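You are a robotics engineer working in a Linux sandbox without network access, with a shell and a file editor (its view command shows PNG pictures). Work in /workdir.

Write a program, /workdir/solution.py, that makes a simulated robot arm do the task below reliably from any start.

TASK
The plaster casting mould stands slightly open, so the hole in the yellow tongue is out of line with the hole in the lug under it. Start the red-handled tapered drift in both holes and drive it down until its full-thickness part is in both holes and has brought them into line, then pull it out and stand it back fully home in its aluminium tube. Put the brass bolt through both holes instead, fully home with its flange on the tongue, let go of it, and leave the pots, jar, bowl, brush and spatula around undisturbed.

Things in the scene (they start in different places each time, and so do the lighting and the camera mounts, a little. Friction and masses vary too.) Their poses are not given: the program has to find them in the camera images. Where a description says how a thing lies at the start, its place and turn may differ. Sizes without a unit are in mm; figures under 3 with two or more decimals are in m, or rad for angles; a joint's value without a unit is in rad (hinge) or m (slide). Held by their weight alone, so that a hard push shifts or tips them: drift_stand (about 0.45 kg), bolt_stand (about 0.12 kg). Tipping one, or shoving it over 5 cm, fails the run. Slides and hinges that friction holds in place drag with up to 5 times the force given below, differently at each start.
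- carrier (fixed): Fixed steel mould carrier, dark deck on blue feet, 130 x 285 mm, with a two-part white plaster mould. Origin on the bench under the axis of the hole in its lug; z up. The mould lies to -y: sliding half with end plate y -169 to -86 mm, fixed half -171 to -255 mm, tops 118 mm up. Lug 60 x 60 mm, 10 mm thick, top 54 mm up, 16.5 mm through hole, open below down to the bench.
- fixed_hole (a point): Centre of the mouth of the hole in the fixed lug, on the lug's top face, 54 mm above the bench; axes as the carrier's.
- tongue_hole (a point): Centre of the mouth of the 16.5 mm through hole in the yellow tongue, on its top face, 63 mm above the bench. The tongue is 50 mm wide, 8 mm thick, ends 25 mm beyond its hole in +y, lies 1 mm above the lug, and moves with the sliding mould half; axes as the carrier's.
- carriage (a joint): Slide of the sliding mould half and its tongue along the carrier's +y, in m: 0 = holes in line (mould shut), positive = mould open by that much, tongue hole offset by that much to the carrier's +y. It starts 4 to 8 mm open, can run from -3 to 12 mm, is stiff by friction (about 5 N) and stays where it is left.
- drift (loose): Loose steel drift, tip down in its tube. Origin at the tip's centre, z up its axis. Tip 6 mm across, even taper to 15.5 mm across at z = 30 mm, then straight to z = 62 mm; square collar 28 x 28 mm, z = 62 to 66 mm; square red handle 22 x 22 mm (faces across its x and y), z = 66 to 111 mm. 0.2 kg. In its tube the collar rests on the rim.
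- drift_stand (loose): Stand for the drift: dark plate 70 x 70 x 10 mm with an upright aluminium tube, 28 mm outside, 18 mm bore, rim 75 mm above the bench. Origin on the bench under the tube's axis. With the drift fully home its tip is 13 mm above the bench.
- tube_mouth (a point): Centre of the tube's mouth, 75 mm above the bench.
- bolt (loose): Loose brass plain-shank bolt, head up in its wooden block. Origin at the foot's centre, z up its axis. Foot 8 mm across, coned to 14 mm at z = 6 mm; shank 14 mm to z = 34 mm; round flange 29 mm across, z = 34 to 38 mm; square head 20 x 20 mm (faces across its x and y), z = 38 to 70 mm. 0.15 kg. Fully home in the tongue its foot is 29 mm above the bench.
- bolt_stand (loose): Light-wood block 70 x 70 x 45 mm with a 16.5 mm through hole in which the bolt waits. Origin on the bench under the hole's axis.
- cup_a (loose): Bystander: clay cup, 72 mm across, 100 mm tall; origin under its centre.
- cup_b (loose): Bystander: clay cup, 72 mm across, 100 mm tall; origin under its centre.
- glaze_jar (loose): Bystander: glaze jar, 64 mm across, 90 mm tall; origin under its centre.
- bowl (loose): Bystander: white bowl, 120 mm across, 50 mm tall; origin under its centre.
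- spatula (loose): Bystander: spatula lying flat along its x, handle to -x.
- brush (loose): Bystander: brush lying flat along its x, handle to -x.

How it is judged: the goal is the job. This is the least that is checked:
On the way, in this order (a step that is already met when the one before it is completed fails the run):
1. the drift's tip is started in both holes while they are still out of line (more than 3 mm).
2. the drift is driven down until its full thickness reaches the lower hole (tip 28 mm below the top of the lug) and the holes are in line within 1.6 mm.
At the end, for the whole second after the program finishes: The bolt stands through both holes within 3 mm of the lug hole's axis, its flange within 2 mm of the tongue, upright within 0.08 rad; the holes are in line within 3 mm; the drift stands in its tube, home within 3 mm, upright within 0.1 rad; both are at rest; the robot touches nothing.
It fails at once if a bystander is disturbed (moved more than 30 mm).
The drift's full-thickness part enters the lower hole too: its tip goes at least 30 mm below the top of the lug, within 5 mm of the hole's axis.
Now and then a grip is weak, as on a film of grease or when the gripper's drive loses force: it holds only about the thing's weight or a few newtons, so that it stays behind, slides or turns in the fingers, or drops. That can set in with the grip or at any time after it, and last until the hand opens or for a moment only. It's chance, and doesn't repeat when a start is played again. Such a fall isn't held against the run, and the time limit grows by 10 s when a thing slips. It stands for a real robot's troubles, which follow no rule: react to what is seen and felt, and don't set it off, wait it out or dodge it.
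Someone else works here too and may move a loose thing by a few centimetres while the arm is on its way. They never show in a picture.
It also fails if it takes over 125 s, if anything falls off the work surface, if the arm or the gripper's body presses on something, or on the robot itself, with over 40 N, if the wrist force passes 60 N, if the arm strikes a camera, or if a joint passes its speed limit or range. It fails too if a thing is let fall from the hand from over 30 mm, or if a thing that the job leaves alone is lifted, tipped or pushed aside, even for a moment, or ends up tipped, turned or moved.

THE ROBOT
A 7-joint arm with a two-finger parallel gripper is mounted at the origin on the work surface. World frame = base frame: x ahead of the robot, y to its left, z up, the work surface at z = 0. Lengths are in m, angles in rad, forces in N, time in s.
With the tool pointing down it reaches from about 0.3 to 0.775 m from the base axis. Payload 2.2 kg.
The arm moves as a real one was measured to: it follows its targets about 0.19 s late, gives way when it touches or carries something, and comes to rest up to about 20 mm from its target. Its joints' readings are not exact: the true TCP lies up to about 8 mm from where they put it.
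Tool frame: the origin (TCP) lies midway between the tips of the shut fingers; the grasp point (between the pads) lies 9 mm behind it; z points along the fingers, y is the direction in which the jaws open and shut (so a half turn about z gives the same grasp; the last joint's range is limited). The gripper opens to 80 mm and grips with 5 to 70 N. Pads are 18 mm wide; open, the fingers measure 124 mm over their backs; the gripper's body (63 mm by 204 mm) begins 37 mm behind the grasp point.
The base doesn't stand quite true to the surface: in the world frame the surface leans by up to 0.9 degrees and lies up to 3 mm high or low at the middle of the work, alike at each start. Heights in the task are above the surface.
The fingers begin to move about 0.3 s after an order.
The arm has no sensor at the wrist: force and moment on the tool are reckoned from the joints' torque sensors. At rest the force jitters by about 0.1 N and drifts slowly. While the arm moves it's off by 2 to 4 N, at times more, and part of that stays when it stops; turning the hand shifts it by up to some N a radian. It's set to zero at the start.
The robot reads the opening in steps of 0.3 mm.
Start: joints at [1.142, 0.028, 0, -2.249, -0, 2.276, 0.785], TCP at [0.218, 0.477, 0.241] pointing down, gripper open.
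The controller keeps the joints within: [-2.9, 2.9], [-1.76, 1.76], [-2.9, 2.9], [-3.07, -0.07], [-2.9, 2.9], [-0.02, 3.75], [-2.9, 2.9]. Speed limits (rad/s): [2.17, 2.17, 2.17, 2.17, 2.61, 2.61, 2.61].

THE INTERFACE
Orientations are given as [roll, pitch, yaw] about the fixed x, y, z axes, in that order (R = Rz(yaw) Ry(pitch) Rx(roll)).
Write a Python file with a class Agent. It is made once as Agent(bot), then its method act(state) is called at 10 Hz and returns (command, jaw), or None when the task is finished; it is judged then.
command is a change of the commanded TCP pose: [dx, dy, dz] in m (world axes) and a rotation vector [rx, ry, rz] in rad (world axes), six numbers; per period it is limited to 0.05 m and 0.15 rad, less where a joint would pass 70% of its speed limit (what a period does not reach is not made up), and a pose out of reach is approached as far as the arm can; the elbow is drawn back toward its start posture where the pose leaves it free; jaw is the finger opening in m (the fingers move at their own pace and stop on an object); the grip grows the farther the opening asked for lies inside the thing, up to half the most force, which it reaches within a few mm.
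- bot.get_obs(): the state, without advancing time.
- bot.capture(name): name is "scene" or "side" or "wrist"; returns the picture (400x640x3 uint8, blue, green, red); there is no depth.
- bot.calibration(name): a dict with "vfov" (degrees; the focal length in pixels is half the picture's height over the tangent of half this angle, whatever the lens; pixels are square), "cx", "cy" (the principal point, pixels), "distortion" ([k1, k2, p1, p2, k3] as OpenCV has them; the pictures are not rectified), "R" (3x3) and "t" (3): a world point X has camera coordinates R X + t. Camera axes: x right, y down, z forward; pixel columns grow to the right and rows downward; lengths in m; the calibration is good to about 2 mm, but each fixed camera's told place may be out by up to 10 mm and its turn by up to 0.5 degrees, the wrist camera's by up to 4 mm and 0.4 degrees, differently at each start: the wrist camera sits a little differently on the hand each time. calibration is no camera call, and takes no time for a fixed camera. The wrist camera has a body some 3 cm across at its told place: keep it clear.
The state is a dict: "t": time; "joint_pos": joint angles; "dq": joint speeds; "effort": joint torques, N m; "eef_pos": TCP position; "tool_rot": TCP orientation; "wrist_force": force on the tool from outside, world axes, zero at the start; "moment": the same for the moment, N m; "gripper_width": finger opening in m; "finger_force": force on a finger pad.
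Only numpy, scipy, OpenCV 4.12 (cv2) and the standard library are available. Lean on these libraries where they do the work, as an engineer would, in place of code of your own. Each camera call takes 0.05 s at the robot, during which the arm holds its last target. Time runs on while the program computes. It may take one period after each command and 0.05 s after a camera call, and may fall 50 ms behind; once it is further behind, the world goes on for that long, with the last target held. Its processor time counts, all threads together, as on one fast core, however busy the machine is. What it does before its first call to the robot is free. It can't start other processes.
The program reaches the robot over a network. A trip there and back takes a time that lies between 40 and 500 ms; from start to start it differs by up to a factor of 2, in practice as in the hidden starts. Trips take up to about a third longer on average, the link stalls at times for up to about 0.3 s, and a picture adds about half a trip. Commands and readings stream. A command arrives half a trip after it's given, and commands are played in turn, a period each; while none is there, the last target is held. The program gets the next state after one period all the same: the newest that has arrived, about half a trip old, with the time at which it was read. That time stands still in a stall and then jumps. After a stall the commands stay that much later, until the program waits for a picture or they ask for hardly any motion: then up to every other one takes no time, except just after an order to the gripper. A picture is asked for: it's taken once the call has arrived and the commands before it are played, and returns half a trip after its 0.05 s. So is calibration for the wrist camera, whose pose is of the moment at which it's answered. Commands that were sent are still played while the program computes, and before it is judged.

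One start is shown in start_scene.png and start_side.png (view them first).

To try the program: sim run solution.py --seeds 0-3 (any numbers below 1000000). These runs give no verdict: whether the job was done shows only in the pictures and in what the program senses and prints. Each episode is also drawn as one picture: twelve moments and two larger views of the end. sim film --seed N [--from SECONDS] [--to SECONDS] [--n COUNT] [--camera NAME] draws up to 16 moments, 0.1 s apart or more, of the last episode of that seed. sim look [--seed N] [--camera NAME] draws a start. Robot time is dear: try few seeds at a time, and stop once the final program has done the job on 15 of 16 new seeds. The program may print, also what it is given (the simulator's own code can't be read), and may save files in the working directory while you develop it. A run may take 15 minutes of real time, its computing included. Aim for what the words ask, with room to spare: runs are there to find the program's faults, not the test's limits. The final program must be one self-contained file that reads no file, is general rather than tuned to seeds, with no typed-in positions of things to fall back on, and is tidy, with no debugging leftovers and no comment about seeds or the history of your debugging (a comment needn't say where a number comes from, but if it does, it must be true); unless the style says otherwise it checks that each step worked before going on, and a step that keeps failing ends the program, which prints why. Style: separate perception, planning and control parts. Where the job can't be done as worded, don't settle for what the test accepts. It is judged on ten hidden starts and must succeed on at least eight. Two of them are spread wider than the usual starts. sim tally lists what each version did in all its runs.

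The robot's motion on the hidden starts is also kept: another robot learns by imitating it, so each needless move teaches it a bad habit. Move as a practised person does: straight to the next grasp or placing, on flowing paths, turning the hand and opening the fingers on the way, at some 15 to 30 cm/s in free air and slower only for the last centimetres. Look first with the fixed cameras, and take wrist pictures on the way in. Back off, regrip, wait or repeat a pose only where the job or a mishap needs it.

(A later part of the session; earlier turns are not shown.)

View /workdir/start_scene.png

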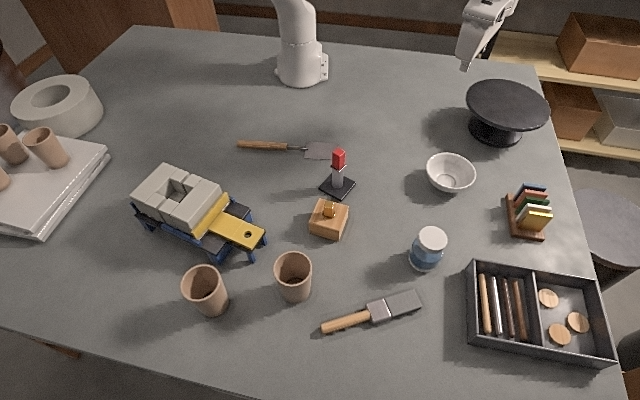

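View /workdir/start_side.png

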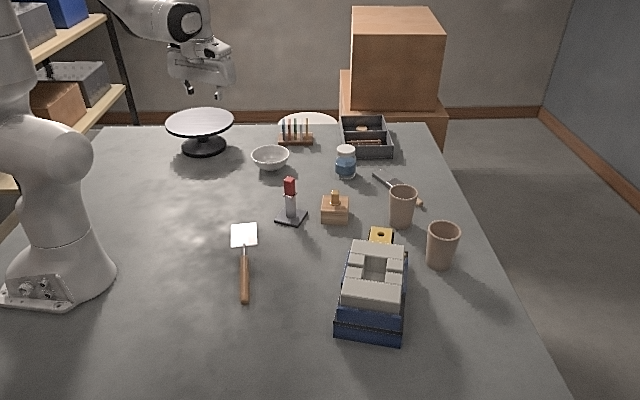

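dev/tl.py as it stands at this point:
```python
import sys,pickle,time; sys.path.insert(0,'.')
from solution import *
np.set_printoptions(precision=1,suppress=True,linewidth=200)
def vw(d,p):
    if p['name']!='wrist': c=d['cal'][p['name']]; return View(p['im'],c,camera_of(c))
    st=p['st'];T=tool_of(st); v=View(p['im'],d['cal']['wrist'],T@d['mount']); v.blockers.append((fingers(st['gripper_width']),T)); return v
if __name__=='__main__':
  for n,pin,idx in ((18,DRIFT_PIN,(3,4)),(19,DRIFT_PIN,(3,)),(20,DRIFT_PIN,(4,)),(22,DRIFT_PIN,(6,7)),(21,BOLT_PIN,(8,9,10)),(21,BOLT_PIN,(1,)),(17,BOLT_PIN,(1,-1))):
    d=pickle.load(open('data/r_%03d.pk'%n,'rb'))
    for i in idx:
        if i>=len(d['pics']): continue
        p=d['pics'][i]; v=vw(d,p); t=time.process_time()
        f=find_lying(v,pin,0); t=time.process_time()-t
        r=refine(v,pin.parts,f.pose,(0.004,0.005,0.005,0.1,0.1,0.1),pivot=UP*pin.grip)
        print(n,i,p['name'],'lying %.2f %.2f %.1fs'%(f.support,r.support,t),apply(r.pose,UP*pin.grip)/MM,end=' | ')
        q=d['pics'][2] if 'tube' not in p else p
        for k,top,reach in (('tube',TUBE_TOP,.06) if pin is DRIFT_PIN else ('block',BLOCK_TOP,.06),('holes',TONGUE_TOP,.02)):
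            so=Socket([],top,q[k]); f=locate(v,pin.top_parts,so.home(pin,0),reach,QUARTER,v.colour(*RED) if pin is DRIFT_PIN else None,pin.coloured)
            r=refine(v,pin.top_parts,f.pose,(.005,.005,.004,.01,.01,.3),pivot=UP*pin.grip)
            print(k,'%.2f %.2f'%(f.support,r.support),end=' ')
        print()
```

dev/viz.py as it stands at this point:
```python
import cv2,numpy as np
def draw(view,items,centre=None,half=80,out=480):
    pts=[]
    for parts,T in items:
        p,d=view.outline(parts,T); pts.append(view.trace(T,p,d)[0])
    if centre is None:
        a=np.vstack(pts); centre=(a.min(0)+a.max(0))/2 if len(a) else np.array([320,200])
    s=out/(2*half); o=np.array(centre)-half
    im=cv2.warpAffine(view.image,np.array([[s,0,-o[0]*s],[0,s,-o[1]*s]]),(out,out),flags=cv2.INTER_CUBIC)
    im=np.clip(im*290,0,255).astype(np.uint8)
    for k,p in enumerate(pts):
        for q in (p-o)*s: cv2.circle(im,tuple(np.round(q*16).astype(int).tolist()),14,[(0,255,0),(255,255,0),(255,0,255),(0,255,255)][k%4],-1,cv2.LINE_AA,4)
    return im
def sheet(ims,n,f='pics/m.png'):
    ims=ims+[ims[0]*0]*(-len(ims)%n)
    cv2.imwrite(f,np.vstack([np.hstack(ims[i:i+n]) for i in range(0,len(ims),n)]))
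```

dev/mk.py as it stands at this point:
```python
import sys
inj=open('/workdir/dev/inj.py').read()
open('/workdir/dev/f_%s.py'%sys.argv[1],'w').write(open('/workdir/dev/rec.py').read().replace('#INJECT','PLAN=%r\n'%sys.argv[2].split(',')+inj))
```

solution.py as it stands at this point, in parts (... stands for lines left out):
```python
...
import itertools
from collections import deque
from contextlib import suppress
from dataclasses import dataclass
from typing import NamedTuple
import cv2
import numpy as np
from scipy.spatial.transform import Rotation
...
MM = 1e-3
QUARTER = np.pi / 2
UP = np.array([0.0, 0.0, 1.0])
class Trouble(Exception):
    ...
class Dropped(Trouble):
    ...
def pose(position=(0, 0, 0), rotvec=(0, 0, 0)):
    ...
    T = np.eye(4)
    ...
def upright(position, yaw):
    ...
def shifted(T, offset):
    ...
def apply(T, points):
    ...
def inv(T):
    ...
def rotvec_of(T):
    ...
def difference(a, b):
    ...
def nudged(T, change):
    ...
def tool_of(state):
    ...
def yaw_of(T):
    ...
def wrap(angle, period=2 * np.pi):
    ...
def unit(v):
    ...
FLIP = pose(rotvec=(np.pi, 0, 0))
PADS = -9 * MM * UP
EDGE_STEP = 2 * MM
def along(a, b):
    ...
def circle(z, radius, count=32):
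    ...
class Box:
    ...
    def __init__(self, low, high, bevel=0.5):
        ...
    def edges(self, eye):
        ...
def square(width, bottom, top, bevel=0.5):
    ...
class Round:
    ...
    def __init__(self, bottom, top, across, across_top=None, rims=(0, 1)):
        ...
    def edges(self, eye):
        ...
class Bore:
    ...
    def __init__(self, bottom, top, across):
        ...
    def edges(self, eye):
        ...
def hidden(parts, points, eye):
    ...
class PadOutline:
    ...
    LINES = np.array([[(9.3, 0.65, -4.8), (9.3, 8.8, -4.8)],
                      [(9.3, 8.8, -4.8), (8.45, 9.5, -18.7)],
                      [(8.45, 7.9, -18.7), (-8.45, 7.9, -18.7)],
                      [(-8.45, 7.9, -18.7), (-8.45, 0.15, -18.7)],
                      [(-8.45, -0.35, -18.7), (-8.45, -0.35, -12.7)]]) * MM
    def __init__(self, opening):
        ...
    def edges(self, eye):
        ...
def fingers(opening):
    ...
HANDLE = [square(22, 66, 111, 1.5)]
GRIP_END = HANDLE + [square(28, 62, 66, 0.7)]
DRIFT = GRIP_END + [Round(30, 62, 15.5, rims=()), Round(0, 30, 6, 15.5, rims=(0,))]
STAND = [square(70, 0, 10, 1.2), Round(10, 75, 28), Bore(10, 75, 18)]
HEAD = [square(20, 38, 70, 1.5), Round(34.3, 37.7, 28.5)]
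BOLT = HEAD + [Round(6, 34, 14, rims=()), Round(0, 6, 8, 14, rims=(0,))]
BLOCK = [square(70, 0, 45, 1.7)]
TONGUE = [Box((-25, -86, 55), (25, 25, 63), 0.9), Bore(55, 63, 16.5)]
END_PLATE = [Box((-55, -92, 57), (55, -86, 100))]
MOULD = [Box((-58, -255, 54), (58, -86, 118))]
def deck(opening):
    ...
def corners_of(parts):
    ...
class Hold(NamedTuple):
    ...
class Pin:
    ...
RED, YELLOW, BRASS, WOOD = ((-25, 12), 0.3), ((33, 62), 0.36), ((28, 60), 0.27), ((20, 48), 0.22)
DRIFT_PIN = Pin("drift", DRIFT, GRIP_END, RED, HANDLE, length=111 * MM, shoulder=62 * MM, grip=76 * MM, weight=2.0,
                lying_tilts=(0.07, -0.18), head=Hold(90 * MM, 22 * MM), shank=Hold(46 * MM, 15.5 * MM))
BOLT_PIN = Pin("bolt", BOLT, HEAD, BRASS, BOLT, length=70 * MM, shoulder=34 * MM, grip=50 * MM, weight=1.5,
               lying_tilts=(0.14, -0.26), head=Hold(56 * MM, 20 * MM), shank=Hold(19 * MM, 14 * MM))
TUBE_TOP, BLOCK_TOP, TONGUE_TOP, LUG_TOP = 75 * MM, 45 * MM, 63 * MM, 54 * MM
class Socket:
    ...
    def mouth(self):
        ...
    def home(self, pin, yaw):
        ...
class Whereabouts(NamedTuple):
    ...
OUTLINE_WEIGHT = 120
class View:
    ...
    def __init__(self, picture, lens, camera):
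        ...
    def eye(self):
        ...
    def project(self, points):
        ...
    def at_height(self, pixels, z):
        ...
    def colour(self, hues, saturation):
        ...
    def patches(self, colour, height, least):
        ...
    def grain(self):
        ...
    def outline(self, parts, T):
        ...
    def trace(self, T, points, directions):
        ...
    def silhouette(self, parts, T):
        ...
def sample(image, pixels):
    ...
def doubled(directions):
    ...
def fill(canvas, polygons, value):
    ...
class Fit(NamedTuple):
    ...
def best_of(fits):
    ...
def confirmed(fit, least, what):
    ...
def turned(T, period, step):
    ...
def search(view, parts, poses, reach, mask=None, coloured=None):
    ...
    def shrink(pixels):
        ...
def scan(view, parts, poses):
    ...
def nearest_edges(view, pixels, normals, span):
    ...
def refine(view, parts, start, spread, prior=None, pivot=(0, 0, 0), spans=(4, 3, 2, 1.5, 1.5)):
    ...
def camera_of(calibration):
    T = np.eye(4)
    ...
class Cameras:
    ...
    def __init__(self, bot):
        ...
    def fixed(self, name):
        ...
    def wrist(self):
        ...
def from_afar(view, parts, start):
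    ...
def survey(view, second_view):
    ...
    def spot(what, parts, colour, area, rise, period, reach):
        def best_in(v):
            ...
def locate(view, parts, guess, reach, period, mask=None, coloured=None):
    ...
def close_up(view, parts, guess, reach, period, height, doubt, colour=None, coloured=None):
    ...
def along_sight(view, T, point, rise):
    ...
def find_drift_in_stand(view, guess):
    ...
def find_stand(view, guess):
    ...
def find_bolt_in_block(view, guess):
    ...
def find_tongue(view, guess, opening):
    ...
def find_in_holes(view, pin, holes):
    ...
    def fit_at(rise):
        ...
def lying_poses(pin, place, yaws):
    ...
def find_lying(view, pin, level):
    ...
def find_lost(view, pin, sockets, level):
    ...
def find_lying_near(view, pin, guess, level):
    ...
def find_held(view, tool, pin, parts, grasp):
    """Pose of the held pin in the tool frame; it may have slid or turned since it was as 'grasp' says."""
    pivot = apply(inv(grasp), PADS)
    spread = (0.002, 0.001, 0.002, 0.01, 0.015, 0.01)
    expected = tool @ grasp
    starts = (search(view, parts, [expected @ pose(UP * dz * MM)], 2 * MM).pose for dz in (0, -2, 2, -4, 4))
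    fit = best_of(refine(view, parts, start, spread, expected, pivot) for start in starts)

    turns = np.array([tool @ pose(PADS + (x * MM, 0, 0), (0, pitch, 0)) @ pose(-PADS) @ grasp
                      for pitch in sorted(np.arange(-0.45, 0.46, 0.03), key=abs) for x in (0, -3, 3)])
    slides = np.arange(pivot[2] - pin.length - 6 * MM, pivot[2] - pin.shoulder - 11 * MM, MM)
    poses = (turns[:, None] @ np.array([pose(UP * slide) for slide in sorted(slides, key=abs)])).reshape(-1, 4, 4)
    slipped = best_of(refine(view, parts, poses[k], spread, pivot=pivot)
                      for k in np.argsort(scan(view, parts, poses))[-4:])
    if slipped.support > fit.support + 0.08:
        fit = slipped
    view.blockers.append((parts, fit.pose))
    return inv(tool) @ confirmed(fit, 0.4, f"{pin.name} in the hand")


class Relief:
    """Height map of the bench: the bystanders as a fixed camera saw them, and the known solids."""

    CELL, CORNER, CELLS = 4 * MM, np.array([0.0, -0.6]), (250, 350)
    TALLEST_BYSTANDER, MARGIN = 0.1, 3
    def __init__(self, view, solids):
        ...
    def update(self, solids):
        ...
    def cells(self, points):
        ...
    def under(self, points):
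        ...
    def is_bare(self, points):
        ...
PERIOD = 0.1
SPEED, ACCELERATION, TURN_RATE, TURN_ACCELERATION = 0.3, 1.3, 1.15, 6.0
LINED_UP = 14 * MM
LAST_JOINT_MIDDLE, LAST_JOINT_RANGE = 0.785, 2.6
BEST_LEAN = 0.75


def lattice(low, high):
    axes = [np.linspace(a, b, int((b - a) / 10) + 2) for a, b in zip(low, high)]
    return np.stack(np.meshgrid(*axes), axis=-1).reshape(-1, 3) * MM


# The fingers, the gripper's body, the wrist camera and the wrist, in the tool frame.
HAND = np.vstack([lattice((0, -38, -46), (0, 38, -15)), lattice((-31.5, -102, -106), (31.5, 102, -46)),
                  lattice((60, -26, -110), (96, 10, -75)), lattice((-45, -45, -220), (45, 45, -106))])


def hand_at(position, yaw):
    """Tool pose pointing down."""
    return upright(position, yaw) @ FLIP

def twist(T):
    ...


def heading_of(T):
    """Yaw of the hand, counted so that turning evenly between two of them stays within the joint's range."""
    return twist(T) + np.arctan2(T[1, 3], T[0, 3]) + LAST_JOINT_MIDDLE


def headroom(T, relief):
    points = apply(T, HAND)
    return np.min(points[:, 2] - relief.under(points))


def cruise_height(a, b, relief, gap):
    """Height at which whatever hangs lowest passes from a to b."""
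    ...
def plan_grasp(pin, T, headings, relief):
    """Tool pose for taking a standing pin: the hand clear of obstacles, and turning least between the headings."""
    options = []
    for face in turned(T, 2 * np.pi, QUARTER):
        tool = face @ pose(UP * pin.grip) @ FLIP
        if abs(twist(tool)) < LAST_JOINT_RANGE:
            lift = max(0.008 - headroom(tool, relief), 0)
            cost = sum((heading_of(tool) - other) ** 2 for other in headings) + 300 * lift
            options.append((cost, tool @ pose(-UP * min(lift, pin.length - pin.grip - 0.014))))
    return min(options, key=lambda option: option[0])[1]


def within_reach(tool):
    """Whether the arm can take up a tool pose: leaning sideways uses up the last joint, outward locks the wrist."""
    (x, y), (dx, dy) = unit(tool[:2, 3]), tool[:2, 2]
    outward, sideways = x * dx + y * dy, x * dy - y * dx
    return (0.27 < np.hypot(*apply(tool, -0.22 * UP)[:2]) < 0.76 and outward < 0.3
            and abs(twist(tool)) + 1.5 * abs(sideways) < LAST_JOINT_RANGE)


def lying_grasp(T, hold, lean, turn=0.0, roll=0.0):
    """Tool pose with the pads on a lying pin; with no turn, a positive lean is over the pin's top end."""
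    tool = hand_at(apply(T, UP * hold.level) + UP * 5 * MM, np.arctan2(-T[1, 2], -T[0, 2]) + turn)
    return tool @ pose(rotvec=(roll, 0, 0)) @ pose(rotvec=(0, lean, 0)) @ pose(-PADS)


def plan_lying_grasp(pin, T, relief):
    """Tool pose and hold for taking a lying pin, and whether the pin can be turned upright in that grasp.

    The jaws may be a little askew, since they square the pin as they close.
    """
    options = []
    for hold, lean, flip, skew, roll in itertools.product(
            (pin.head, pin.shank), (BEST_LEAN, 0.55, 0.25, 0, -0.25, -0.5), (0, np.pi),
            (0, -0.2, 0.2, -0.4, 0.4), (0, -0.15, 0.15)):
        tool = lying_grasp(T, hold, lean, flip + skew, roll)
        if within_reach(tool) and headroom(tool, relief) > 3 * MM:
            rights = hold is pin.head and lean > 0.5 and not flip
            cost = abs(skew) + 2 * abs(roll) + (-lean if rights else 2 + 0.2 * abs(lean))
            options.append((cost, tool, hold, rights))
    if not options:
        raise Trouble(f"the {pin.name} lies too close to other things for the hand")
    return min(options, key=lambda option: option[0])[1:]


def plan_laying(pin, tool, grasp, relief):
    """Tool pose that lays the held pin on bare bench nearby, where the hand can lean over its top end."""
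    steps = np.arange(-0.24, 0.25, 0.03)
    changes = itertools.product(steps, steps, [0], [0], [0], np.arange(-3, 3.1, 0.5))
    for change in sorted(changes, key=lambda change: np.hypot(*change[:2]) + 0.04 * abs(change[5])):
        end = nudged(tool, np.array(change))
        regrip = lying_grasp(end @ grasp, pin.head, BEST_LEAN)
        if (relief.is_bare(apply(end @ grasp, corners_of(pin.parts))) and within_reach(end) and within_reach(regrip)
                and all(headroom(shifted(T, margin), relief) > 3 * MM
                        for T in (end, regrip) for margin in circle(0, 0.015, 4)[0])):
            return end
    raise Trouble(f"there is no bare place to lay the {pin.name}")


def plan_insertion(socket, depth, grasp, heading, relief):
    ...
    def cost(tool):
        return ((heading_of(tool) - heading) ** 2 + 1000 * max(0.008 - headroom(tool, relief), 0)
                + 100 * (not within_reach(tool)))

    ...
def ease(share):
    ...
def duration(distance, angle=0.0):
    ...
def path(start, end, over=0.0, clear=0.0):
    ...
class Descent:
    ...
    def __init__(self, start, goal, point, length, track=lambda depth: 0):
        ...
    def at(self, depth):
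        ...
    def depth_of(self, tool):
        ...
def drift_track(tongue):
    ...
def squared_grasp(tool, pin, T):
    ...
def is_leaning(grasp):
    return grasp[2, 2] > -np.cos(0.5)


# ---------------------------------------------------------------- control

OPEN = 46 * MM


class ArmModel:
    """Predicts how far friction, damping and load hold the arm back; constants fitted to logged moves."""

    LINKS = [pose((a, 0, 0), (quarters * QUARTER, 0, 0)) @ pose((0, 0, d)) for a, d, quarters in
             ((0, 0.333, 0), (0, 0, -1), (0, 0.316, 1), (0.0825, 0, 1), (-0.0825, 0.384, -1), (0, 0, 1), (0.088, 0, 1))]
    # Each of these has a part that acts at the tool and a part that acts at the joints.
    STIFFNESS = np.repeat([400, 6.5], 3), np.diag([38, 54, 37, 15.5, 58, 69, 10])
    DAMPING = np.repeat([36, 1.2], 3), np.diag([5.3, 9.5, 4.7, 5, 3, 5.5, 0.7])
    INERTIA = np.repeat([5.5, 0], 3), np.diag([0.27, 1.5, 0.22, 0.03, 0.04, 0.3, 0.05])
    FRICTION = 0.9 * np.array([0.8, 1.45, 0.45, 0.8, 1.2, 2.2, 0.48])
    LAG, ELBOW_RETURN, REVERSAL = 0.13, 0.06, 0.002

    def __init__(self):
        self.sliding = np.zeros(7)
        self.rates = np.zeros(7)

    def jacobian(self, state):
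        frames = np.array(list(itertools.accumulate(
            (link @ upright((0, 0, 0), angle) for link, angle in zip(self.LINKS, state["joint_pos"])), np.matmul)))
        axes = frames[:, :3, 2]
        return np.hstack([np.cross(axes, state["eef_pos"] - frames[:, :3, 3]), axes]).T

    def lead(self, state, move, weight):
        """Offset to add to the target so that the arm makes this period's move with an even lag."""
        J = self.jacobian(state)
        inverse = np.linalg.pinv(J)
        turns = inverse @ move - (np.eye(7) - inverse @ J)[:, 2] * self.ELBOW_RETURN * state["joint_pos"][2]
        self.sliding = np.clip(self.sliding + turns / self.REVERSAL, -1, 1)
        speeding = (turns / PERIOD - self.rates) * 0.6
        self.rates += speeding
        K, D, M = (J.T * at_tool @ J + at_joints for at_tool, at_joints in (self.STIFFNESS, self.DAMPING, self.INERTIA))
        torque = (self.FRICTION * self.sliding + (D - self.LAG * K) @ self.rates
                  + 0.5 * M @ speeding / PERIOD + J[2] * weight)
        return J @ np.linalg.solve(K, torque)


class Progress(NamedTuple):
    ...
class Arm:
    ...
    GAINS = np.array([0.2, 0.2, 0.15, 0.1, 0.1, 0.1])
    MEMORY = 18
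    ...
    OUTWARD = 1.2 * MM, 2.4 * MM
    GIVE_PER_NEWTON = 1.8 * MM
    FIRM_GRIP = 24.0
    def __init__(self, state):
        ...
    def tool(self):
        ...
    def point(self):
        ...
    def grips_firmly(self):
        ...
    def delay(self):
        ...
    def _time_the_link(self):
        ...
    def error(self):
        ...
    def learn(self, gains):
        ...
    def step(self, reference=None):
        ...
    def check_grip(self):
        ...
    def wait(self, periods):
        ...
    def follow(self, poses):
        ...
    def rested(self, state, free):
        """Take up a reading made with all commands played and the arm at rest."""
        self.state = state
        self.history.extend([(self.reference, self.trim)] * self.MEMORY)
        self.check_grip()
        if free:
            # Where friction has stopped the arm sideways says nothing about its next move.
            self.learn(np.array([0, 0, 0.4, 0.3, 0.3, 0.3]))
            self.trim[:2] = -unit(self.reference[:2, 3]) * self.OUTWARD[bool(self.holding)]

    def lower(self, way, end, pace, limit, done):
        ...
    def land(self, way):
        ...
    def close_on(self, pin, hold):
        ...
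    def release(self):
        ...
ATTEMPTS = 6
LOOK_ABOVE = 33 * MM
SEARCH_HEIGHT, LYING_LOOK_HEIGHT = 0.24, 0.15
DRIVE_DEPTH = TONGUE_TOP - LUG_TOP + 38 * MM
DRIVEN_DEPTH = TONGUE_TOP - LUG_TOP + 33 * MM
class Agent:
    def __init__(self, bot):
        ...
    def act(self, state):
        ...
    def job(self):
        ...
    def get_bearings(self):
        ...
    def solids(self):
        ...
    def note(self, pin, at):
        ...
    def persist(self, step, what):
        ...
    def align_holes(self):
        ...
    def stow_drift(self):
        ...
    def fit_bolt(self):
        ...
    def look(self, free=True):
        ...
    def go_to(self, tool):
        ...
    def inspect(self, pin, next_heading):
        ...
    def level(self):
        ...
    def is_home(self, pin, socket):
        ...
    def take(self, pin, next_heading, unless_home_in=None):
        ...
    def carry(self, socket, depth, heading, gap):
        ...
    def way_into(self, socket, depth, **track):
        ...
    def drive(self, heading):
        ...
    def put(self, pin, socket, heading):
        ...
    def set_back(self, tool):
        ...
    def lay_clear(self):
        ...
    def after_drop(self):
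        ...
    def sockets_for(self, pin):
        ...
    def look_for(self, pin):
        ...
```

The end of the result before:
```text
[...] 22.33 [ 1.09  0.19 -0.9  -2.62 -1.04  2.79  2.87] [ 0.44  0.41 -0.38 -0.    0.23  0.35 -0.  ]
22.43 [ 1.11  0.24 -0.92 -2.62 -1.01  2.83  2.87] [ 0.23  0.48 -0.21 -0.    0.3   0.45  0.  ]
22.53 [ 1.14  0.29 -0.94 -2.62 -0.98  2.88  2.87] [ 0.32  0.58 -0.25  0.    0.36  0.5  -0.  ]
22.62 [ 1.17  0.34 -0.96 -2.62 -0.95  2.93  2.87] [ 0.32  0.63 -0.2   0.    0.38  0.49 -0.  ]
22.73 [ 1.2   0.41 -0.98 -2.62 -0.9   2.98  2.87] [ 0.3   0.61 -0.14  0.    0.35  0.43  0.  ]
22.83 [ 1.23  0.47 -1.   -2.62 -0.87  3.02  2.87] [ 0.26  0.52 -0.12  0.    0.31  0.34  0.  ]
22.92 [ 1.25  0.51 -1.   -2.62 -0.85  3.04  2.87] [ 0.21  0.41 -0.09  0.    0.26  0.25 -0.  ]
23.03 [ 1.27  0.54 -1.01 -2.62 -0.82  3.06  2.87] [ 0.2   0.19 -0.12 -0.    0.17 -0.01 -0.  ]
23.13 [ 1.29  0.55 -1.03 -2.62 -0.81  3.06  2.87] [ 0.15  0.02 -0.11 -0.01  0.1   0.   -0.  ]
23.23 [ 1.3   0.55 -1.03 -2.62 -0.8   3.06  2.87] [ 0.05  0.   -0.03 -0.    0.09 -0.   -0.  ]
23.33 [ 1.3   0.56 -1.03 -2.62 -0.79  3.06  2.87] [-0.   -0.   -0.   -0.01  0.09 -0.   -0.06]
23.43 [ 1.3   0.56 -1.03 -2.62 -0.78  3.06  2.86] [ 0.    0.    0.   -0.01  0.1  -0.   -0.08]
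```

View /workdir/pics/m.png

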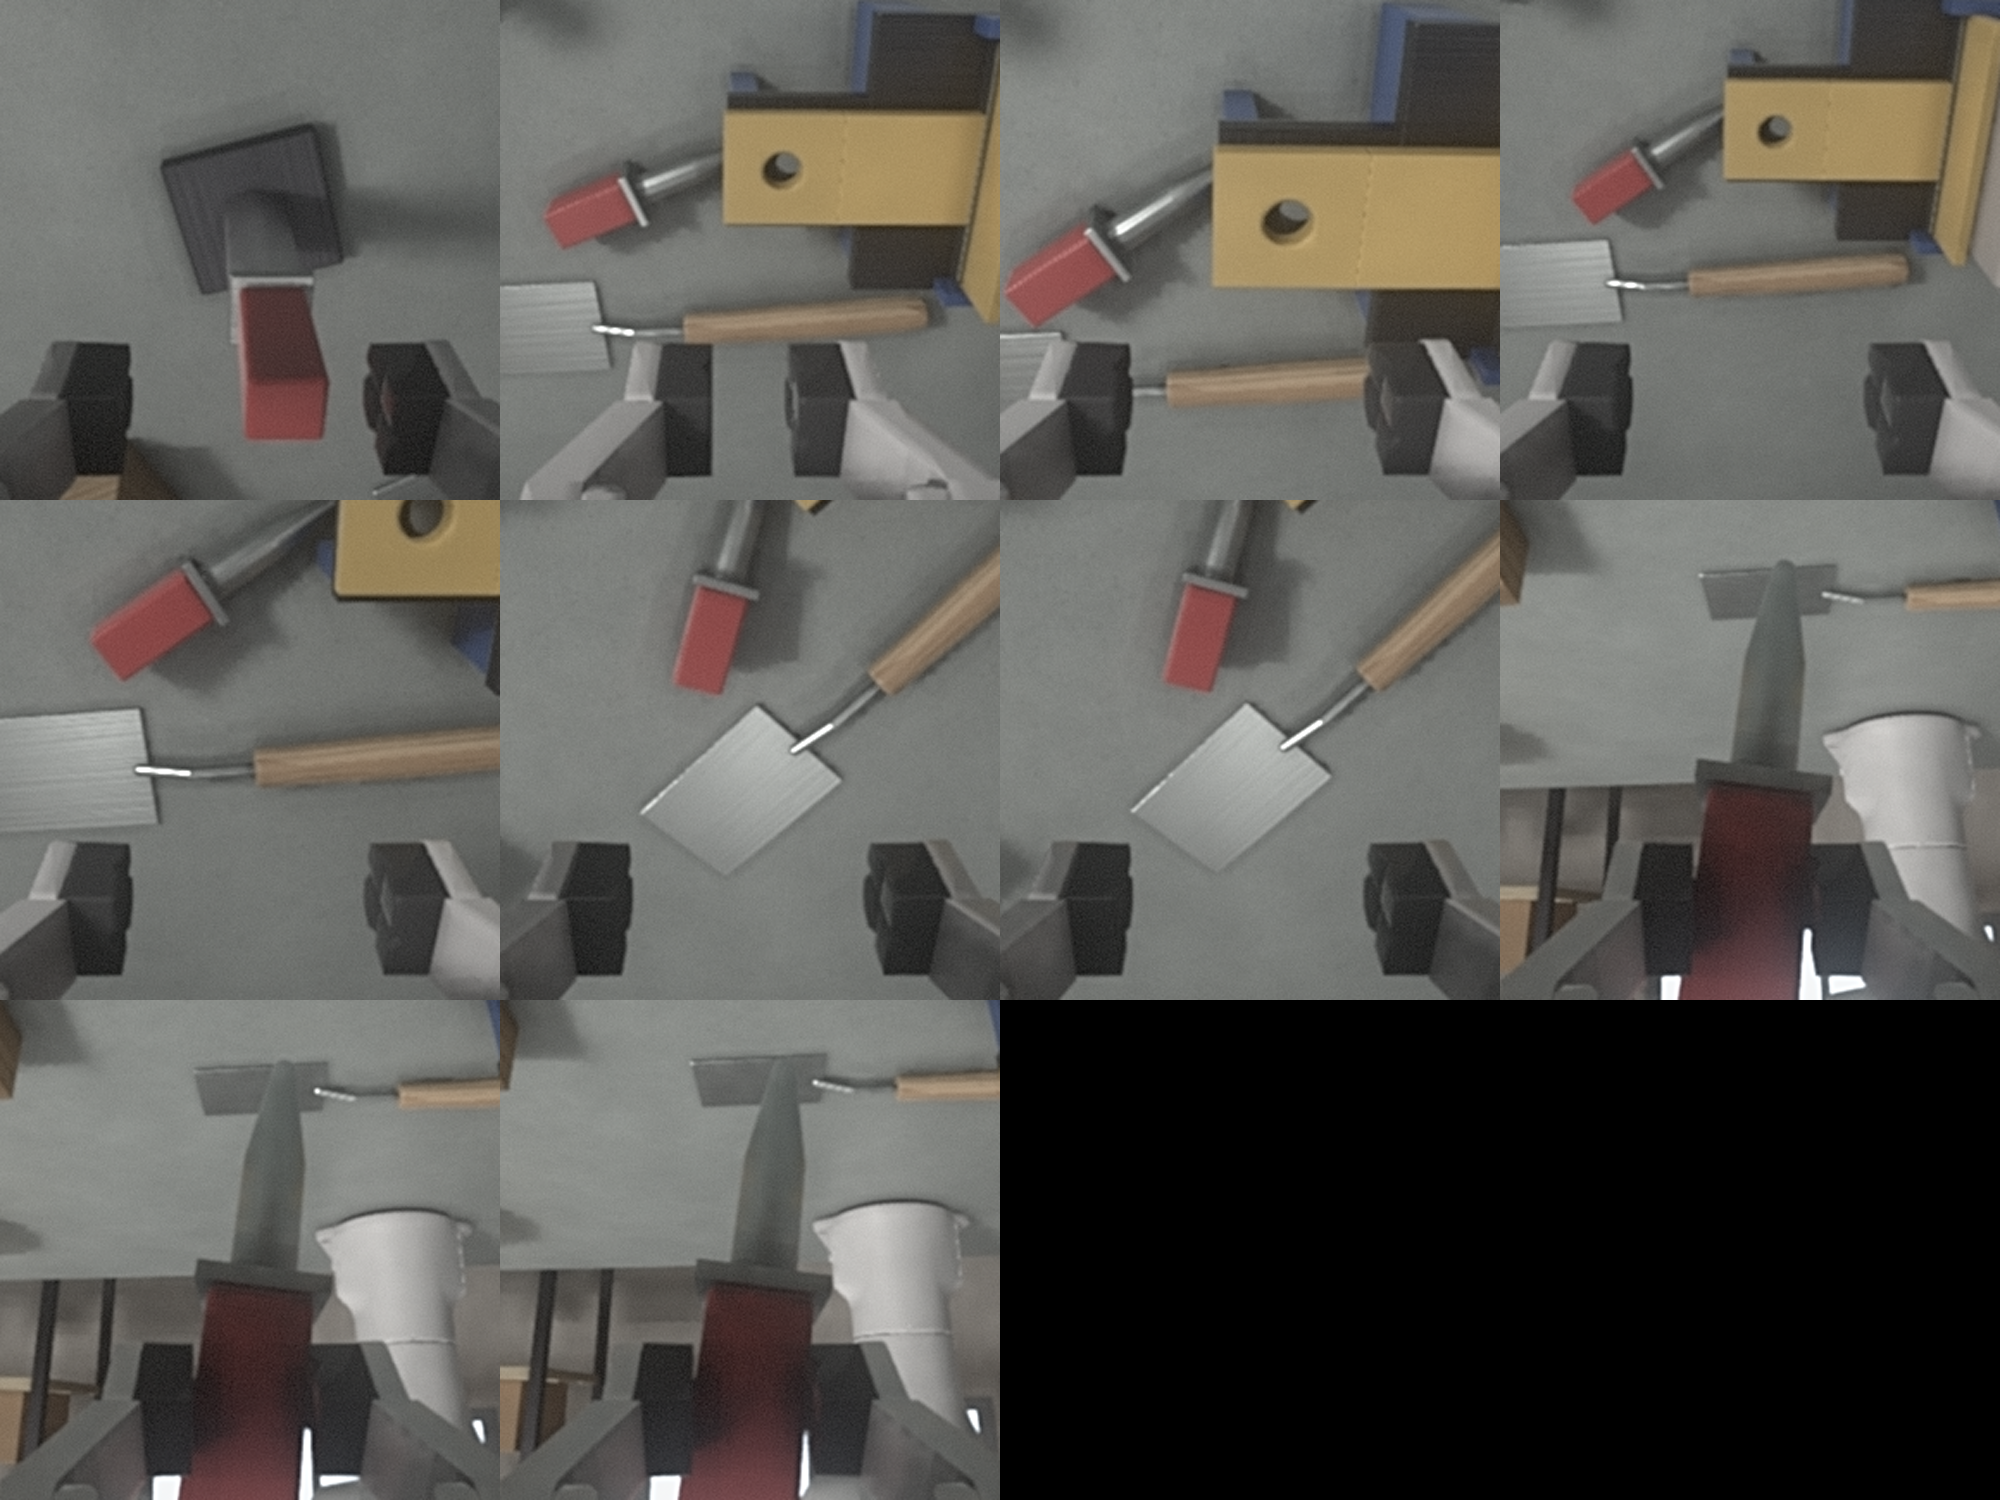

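```bash
cd /workdir && cat > dev/th.py <<'E'
import sys; sys.path.insert(0,'dev')
from tl import *
from viz import draw
d=pickle.load(open('data/r_024.pk','rb')); p=d['pics'][-2]; v=vw(d,p); T=tool_of(p['st']); g=p['grasp']; print(g[:3,3]/MM,rotvec_of(g@FLIP))
res=[]
P=np.array([T@pose(PADS+(x*MM,0,z*MM),(0,pi,0))@FLIP@pose(-UP*l*MM) for pi in np.arange(0,1.7,.04) for x in (-6,-3,0,3,6) for z in (0,) for l in range(70,112,2)])
for pi in range(0,len(P),105*4):
    Q=P[pi:pi+105*4]; s=scan(v,DRIFT,Q); k=np.argmax(s); f=refine(v,DRIFT,Q[k],(.002,.002,.002,.03,.03,.03),pivot=UP*.09); G=inv(T)@f.pose; res.append(f)
    print('%.2f %.2f'%(s[k],f.support),G[:3,3]/MM,rotvec_of(G@FLIP),apply(inv(G),PADS)/MM)
f=best_of(res); im=(v.image*255).clip(0,255).astype(np.uint8); im=cv2.resize(im,None,fx=2,fy=2)
for TT,c in ((f.pose,(0,255,0)),(T@g,(255,255,0))):
    for x in v.project(apply(TT,v.outline(DRIFT,TT)[0])): cv2.circle(im,tuple(int(a) for a in x*2+.5),1,c,-1)
cv2.imwrite('pics/m.png',im)
E
python3 dev/th.py
```

View /workdir/pics/m.png

```text
[59.5  0.  63.5] [-0.   0.8  0. ]
0.09 0.22 [ 6.6  0.3 76.9] [0.  0.1 0. ] [ 0.1  0.4 86.2]
0.12 0.25 [23.1 -0.5 72. ] [0.  0.3 0. ] [ 0.2  0.5 84.2]
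0.11 0.25 [27.9 -0.4 69.8] [0.  0.3 0. ] [-0.3  0.5 83.6]
0.10 0.22 [44.5 -0.3 62.4] [0.  0.6 0. ] [ 0.7  0.5 84.1]
0.08 0.29 [56.  -0.2 56.3] [0.  0.8 0. ] [ 4.5  0.4 85.9]
0.07 0.24 [58.1  0.2 54.4] [0.  0.8 0. ] [ 4.7  0.4 85.9]
0.05 0.25 [70.5  0.1 41.7] [0. 1. 0.] [ 4.1  0.4 86.8]
0.08 0.22 [77.8  0.4 16.3] [0.  1.2 0. ] [-1.7  0.6 81.8]
0.11 0.22 [78.5  0.3  6.6] [0.  1.4 0. ] [ 1.4  0.3 80.1]
0.10 0.24 [85.4 -0.7  1.4] [ 0.   1.4 -0. ] [-0.3  0.3 86. ]
0.03 0.25 [ 63.4   0.7 -13.8] [-0.   1.6  0. ] [-0.2  0.2 63.6]
```

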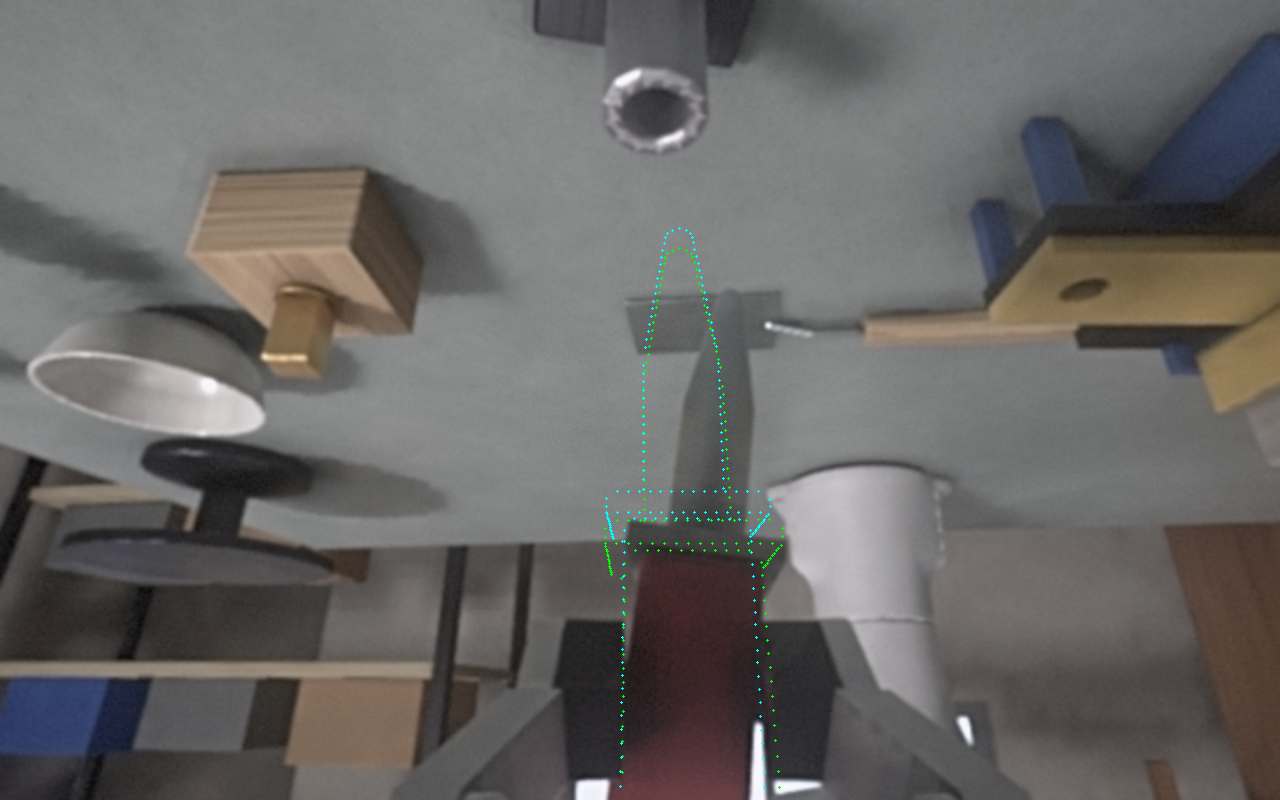

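```bash
cd /workdir && python3 - <<'E'
p='dev/b.py'; s=open(p).read()
a=s.index('    turns = np.array([tool @ pose(PADS'); b=s.index('    view.blockers.append((parts, fit.pose))')
s=s[:a]+'''    slides = np.arange(pivot[2] - pin.length - 6 * MM, pivot[2] - pin.shoulder - 11 * MM, MM)
    slides = np.array([pose(UP * slide) for slide in sorted(slides, key=abs)])
    for askew in (0, -0.05, 0.05, -0.1, 0.1):
        turns = np.array([tool @ pose(PADS + (x * MM, 0, 0), (0, pitch, 0)) @ pose(-PADS) @ grasp
                          @ pose(pivot, (askew, 0, 0)) @ pose(-pivot)
                          for pitch in sorted(np.arange(-0.45, 0.46, 0.03), key=abs) for x in (0, -3, 3)])
        poses = (turns[:, None] @ slides).reshape(-1, 4, 4)
        slipped = best_of(refine(view, parts, poses[k], spread, pivot=pivot)
                          for k in np.argsort(scan(view, parts, poses))[-4:])
        if slipped.support > fit.support + 0.08:
            fit = slipped
        if fit.support > 0.6:
            break
'''+s[b:]
s=s.replace('''# The fingers, the gripper's body, the wrist camera and the wrist, in the tool frame.
HAND = np.vstack([lattice((0, -38, -46), (0, 38, -15)), lattice((-31.5, -102, -106), (31.5, 102, -46)),
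                  lattice((60, -26, -110), (96, 10, -75)), lattice((-45, -45, -220), (45, 45, -106))])''','''# The gripper's body, the wrist camera and the wrist, in the tool frame; then the same with the open fingers.
HAND = np.vstack([lattice((-31.5, -102, -106), (31.5, 102, -46)), lattice((60, -26, -110), (96, 10, -75)),
                  lattice((-45, -45, -220), (45, 45, -106))])
WHOLE_HAND = np.vstack([HAND, lattice((0, -38, -46), (0, 38, -15))])

LINKS = [pose((a, 0, 0), (quarters * QUARTER, 0, 0)) @ pose((0, 0, d)) for a, d, quarters in
         ((0, 0.333, 0), (0, 0, -1), (0, 0.316, 1), (0.0825, 0, 1), (-0.0825, 0.384, -1), (0, 0, 1), (0.088, 0, 1))]
FLANGE_TO_TOOL = upright((0, 0, 0.219), -np.pi / 4)
# The joints' ranges less a margin; the sixth also stays short of the straight wrist, where its neighbours spin.
EASY_RANGE = np.array([(-2.7, 2.7), (-1.6, 1.6), (-2.7, 2.7), (-2.95, -0.6), (-1.7, 1.7), (0.2, 2.9), (-2.65, 2.65)])


def kinematics(joints):
    """Tool pose and Jacobian."""
    frames = np.array(list(itertools.accumulate(
        (link @ upright((0, 0, 0), angle) for link, angle in zip(LINKS, joints)), np.matmul)))
    tool, axes = frames[-1] @ FLANGE_TO_TOOL, frames[:, :3, 2]
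    return tool, np.hstack([np.cross(axes, tool[:3, 3] - frames[:, :3, 3]), axes]).T''')
s=s.replace('''def headroom(T, relief):
    points = apply(T, HAND)''','''def headroom(T, relief, hand=HAND):
    points = apply(T, hand)''')
a=s.index('def within_reach'); b=s.index('def lying_grasp')
s=s[:a]+'''def within_reach(tool):
    """Whether the arm can lean into a tool pose from straight above it with its joints at ease."""
    above = hand_at(tool[:3, 3] + UP * 0.1, heading_of(tool))
    joints = np.array([np.arctan2(tool[1, 3], tool[0, 3]), 0.3, 0, -2.1, 0, 2.4, -twist(tool)])
    for share in (0, 0, 0.2, 0.4, 0.6, 0.8, 1, 1):
        reached, J = kinematics(joints)
        joints = joints + np.linalg.pinv(J) @ difference(nudged(above, share * difference(tool, above)), reached)
        if share and not np.all((EASY_RANGE[:, 0] < joints) & (joints < EASY_RANGE[:, 1])):
            return False
    return True


def can_grip_low(tool, relief):
    return headroom(tool, relief, WHOLE_HAND) > 3 * MM and within_reach(tool)


'''+s[b:]
a=s.index('    options = []\n    for hold, lean'); b=s.index('def plan_laying')
s=s[:a]+'''    options = []
    for hold, lean, flip, skew, roll in itertools.product(
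            (pin.head, pin.shank), (BEST_LEAN, 0.55, 0.25, 0, -0.25, -0.5), (0, np.pi),
            (0, -0.2, 0.2, -0.4, 0.4), (0, -0.15, 0.15)):
        rights = hold is pin.head and lean > 0.5 and not flip
        cost = 2 * abs(skew) + 2 * abs(roll) + (-lean if rights else 2 + 0.2 * abs(lean))
        options.append((cost, lying_grasp(T, hold, lean, flip + skew, roll), hold, rights))
    for _, tool, hold, rights in sorted(options, key=lambda option: option[0]):
        if can_grip_low(tool, relief):
            return tool, hold, rights
    raise Trouble(f"the {pin.name} lies too close to other things for the hand")


'''+s[b:]
a=s.index('        if (relief.is_bare('); b=s.index('            return end')
s=s[:a]+'''        if relief.is_bare(apply(end @ grasp, corners_of(pin.parts))) and all(
                can_grip_low(shifted(T, margin), relief) for margin in circle(0, 0.015, 4)[0] for T in (regrip, end)):
'''+s[b:]
s=s.replace('''                + 100 * (not within_reach(tool)))
''','''                + 100 * (not within_reach(tool) if is_leaning(grasp) else abs(twist(tool)) > LAST_JOINT_RANGE))
''')
open(p,'w').write(s)

p='dev/c.py'; s=open(p).read()
a=s.index('    LINKS = '); b=s.index('    # Each of these'); s=s[:a]+s[b:]
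a=s.index('    def jacobian'); b=s.index('    def lead'); s=s[:a]+s[b:]
s=s.replace('J = self.jacobian(state)','_, J = kinematics(state["joint_pos"])')
s=s.replace('''        if free:
            # Where friction''','''        if free and np.linalg.norm(self.error()[:3]) > 15 * MM:
            # The robot has cut commands short, so its target is not where it was sent.
            self.sent = nudged(self.sent, -self.error())
        elif free:
            # Where friction''')
open(p,'w').write(s)
E
cat dev/[abcd].py > solution.py; python3 dev/tg.py; python3 - <<'E'
import sys; sys.path.insert(0,'/workdir/dev'); import os; os.chdir('/workdir')
from tl import *
d=pickle.load(open('data/r_024.pk','rb'))
for p in d['pics'][-3:]:
    v=vw(d,p); T=tool_of(p['st']); t=time.process_time()
    try: g=find_held(v,T,DRIFT_PIN,DRIFT,p['grasp']); print(g[:3,3]/MM,rotvec_of(g@FLIP)*1e3,time.process_time()-t,find_stand(v,p['tube'])[:3,3]/MM,p['tube'][:3,3]/MM)
    except Trouble as e: print(e)
st=d['log'][50][0]; print(difference(kinematics(st['joint_pos'])[0],tool_of(st))*1e3)
E
```

```text
19 grasp False tool z [-0.202 -0.203 -0.958] pin axis [ 0.999 -0.     0.039] 0.03s
   q [ 0.279  0.606 -0.167 -2.088 -0.128  2.452 -2.357] 0.5100732686123717 0.5324867846770615
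   lay [ 150. -150.    0.] 0.31s
   q [ 0.292  0.891 -0.441 -1.788  0.347  2.801  1.905] 0.5365945732267385 1.1528581162506724
   regrip True [-0.575 -0.    -0.818] [-0.668  1.25   0.496 -1.016  0.156  1.789 -1.401] 0.5093250516210983 1.2240998008895487
   insert [ 0.089 -0.568 -0.818] 0.06189511944535364 [ 0.35   0.383  0.013 -1.904 -0.686  2.033 -0.184] 0.5223659946589125 0.9837466923780547
20 grasp False tool z [ 0.157 -0.191 -0.969] pin axis [ 0.998 -0.     0.07 ] 0.02s
   q [ 0.363  0.712 -0.253 -2.005 -0.17   2.82   2.007] 0.8934644920225305 0.5408663856504725
20 there is no bare place to lay the drift
22 grasp True tool z [-0.654  0.22  -0.723] pin axis [-0.62  -0.    -0.785] 0.02s
   q [ 0.147  1.1   -0.111 -1.131  0.361  1.496 -1.865] 0.6599575224753926 0.4305646357087689
   insert [ 0.549 -0.288 -0.785] 0.060592385024521495 [ 0.565  0.12  -0.151 -2.35  -1.183  2.608 -0.441] 0.6679861849635771 1.2562037626112488
cannot make out the drift in the hand (match 0.38)
[64.5  9.8 49.7] [ -98.6 1007.1   52.8] 0.6461762959999999 [589.1 113.1   0.5] [587.4 118.3   0.8]
cannot make out the drift in the hand (match 0.33)
[0.  0.  0.2 0.  0.  0. ]
```

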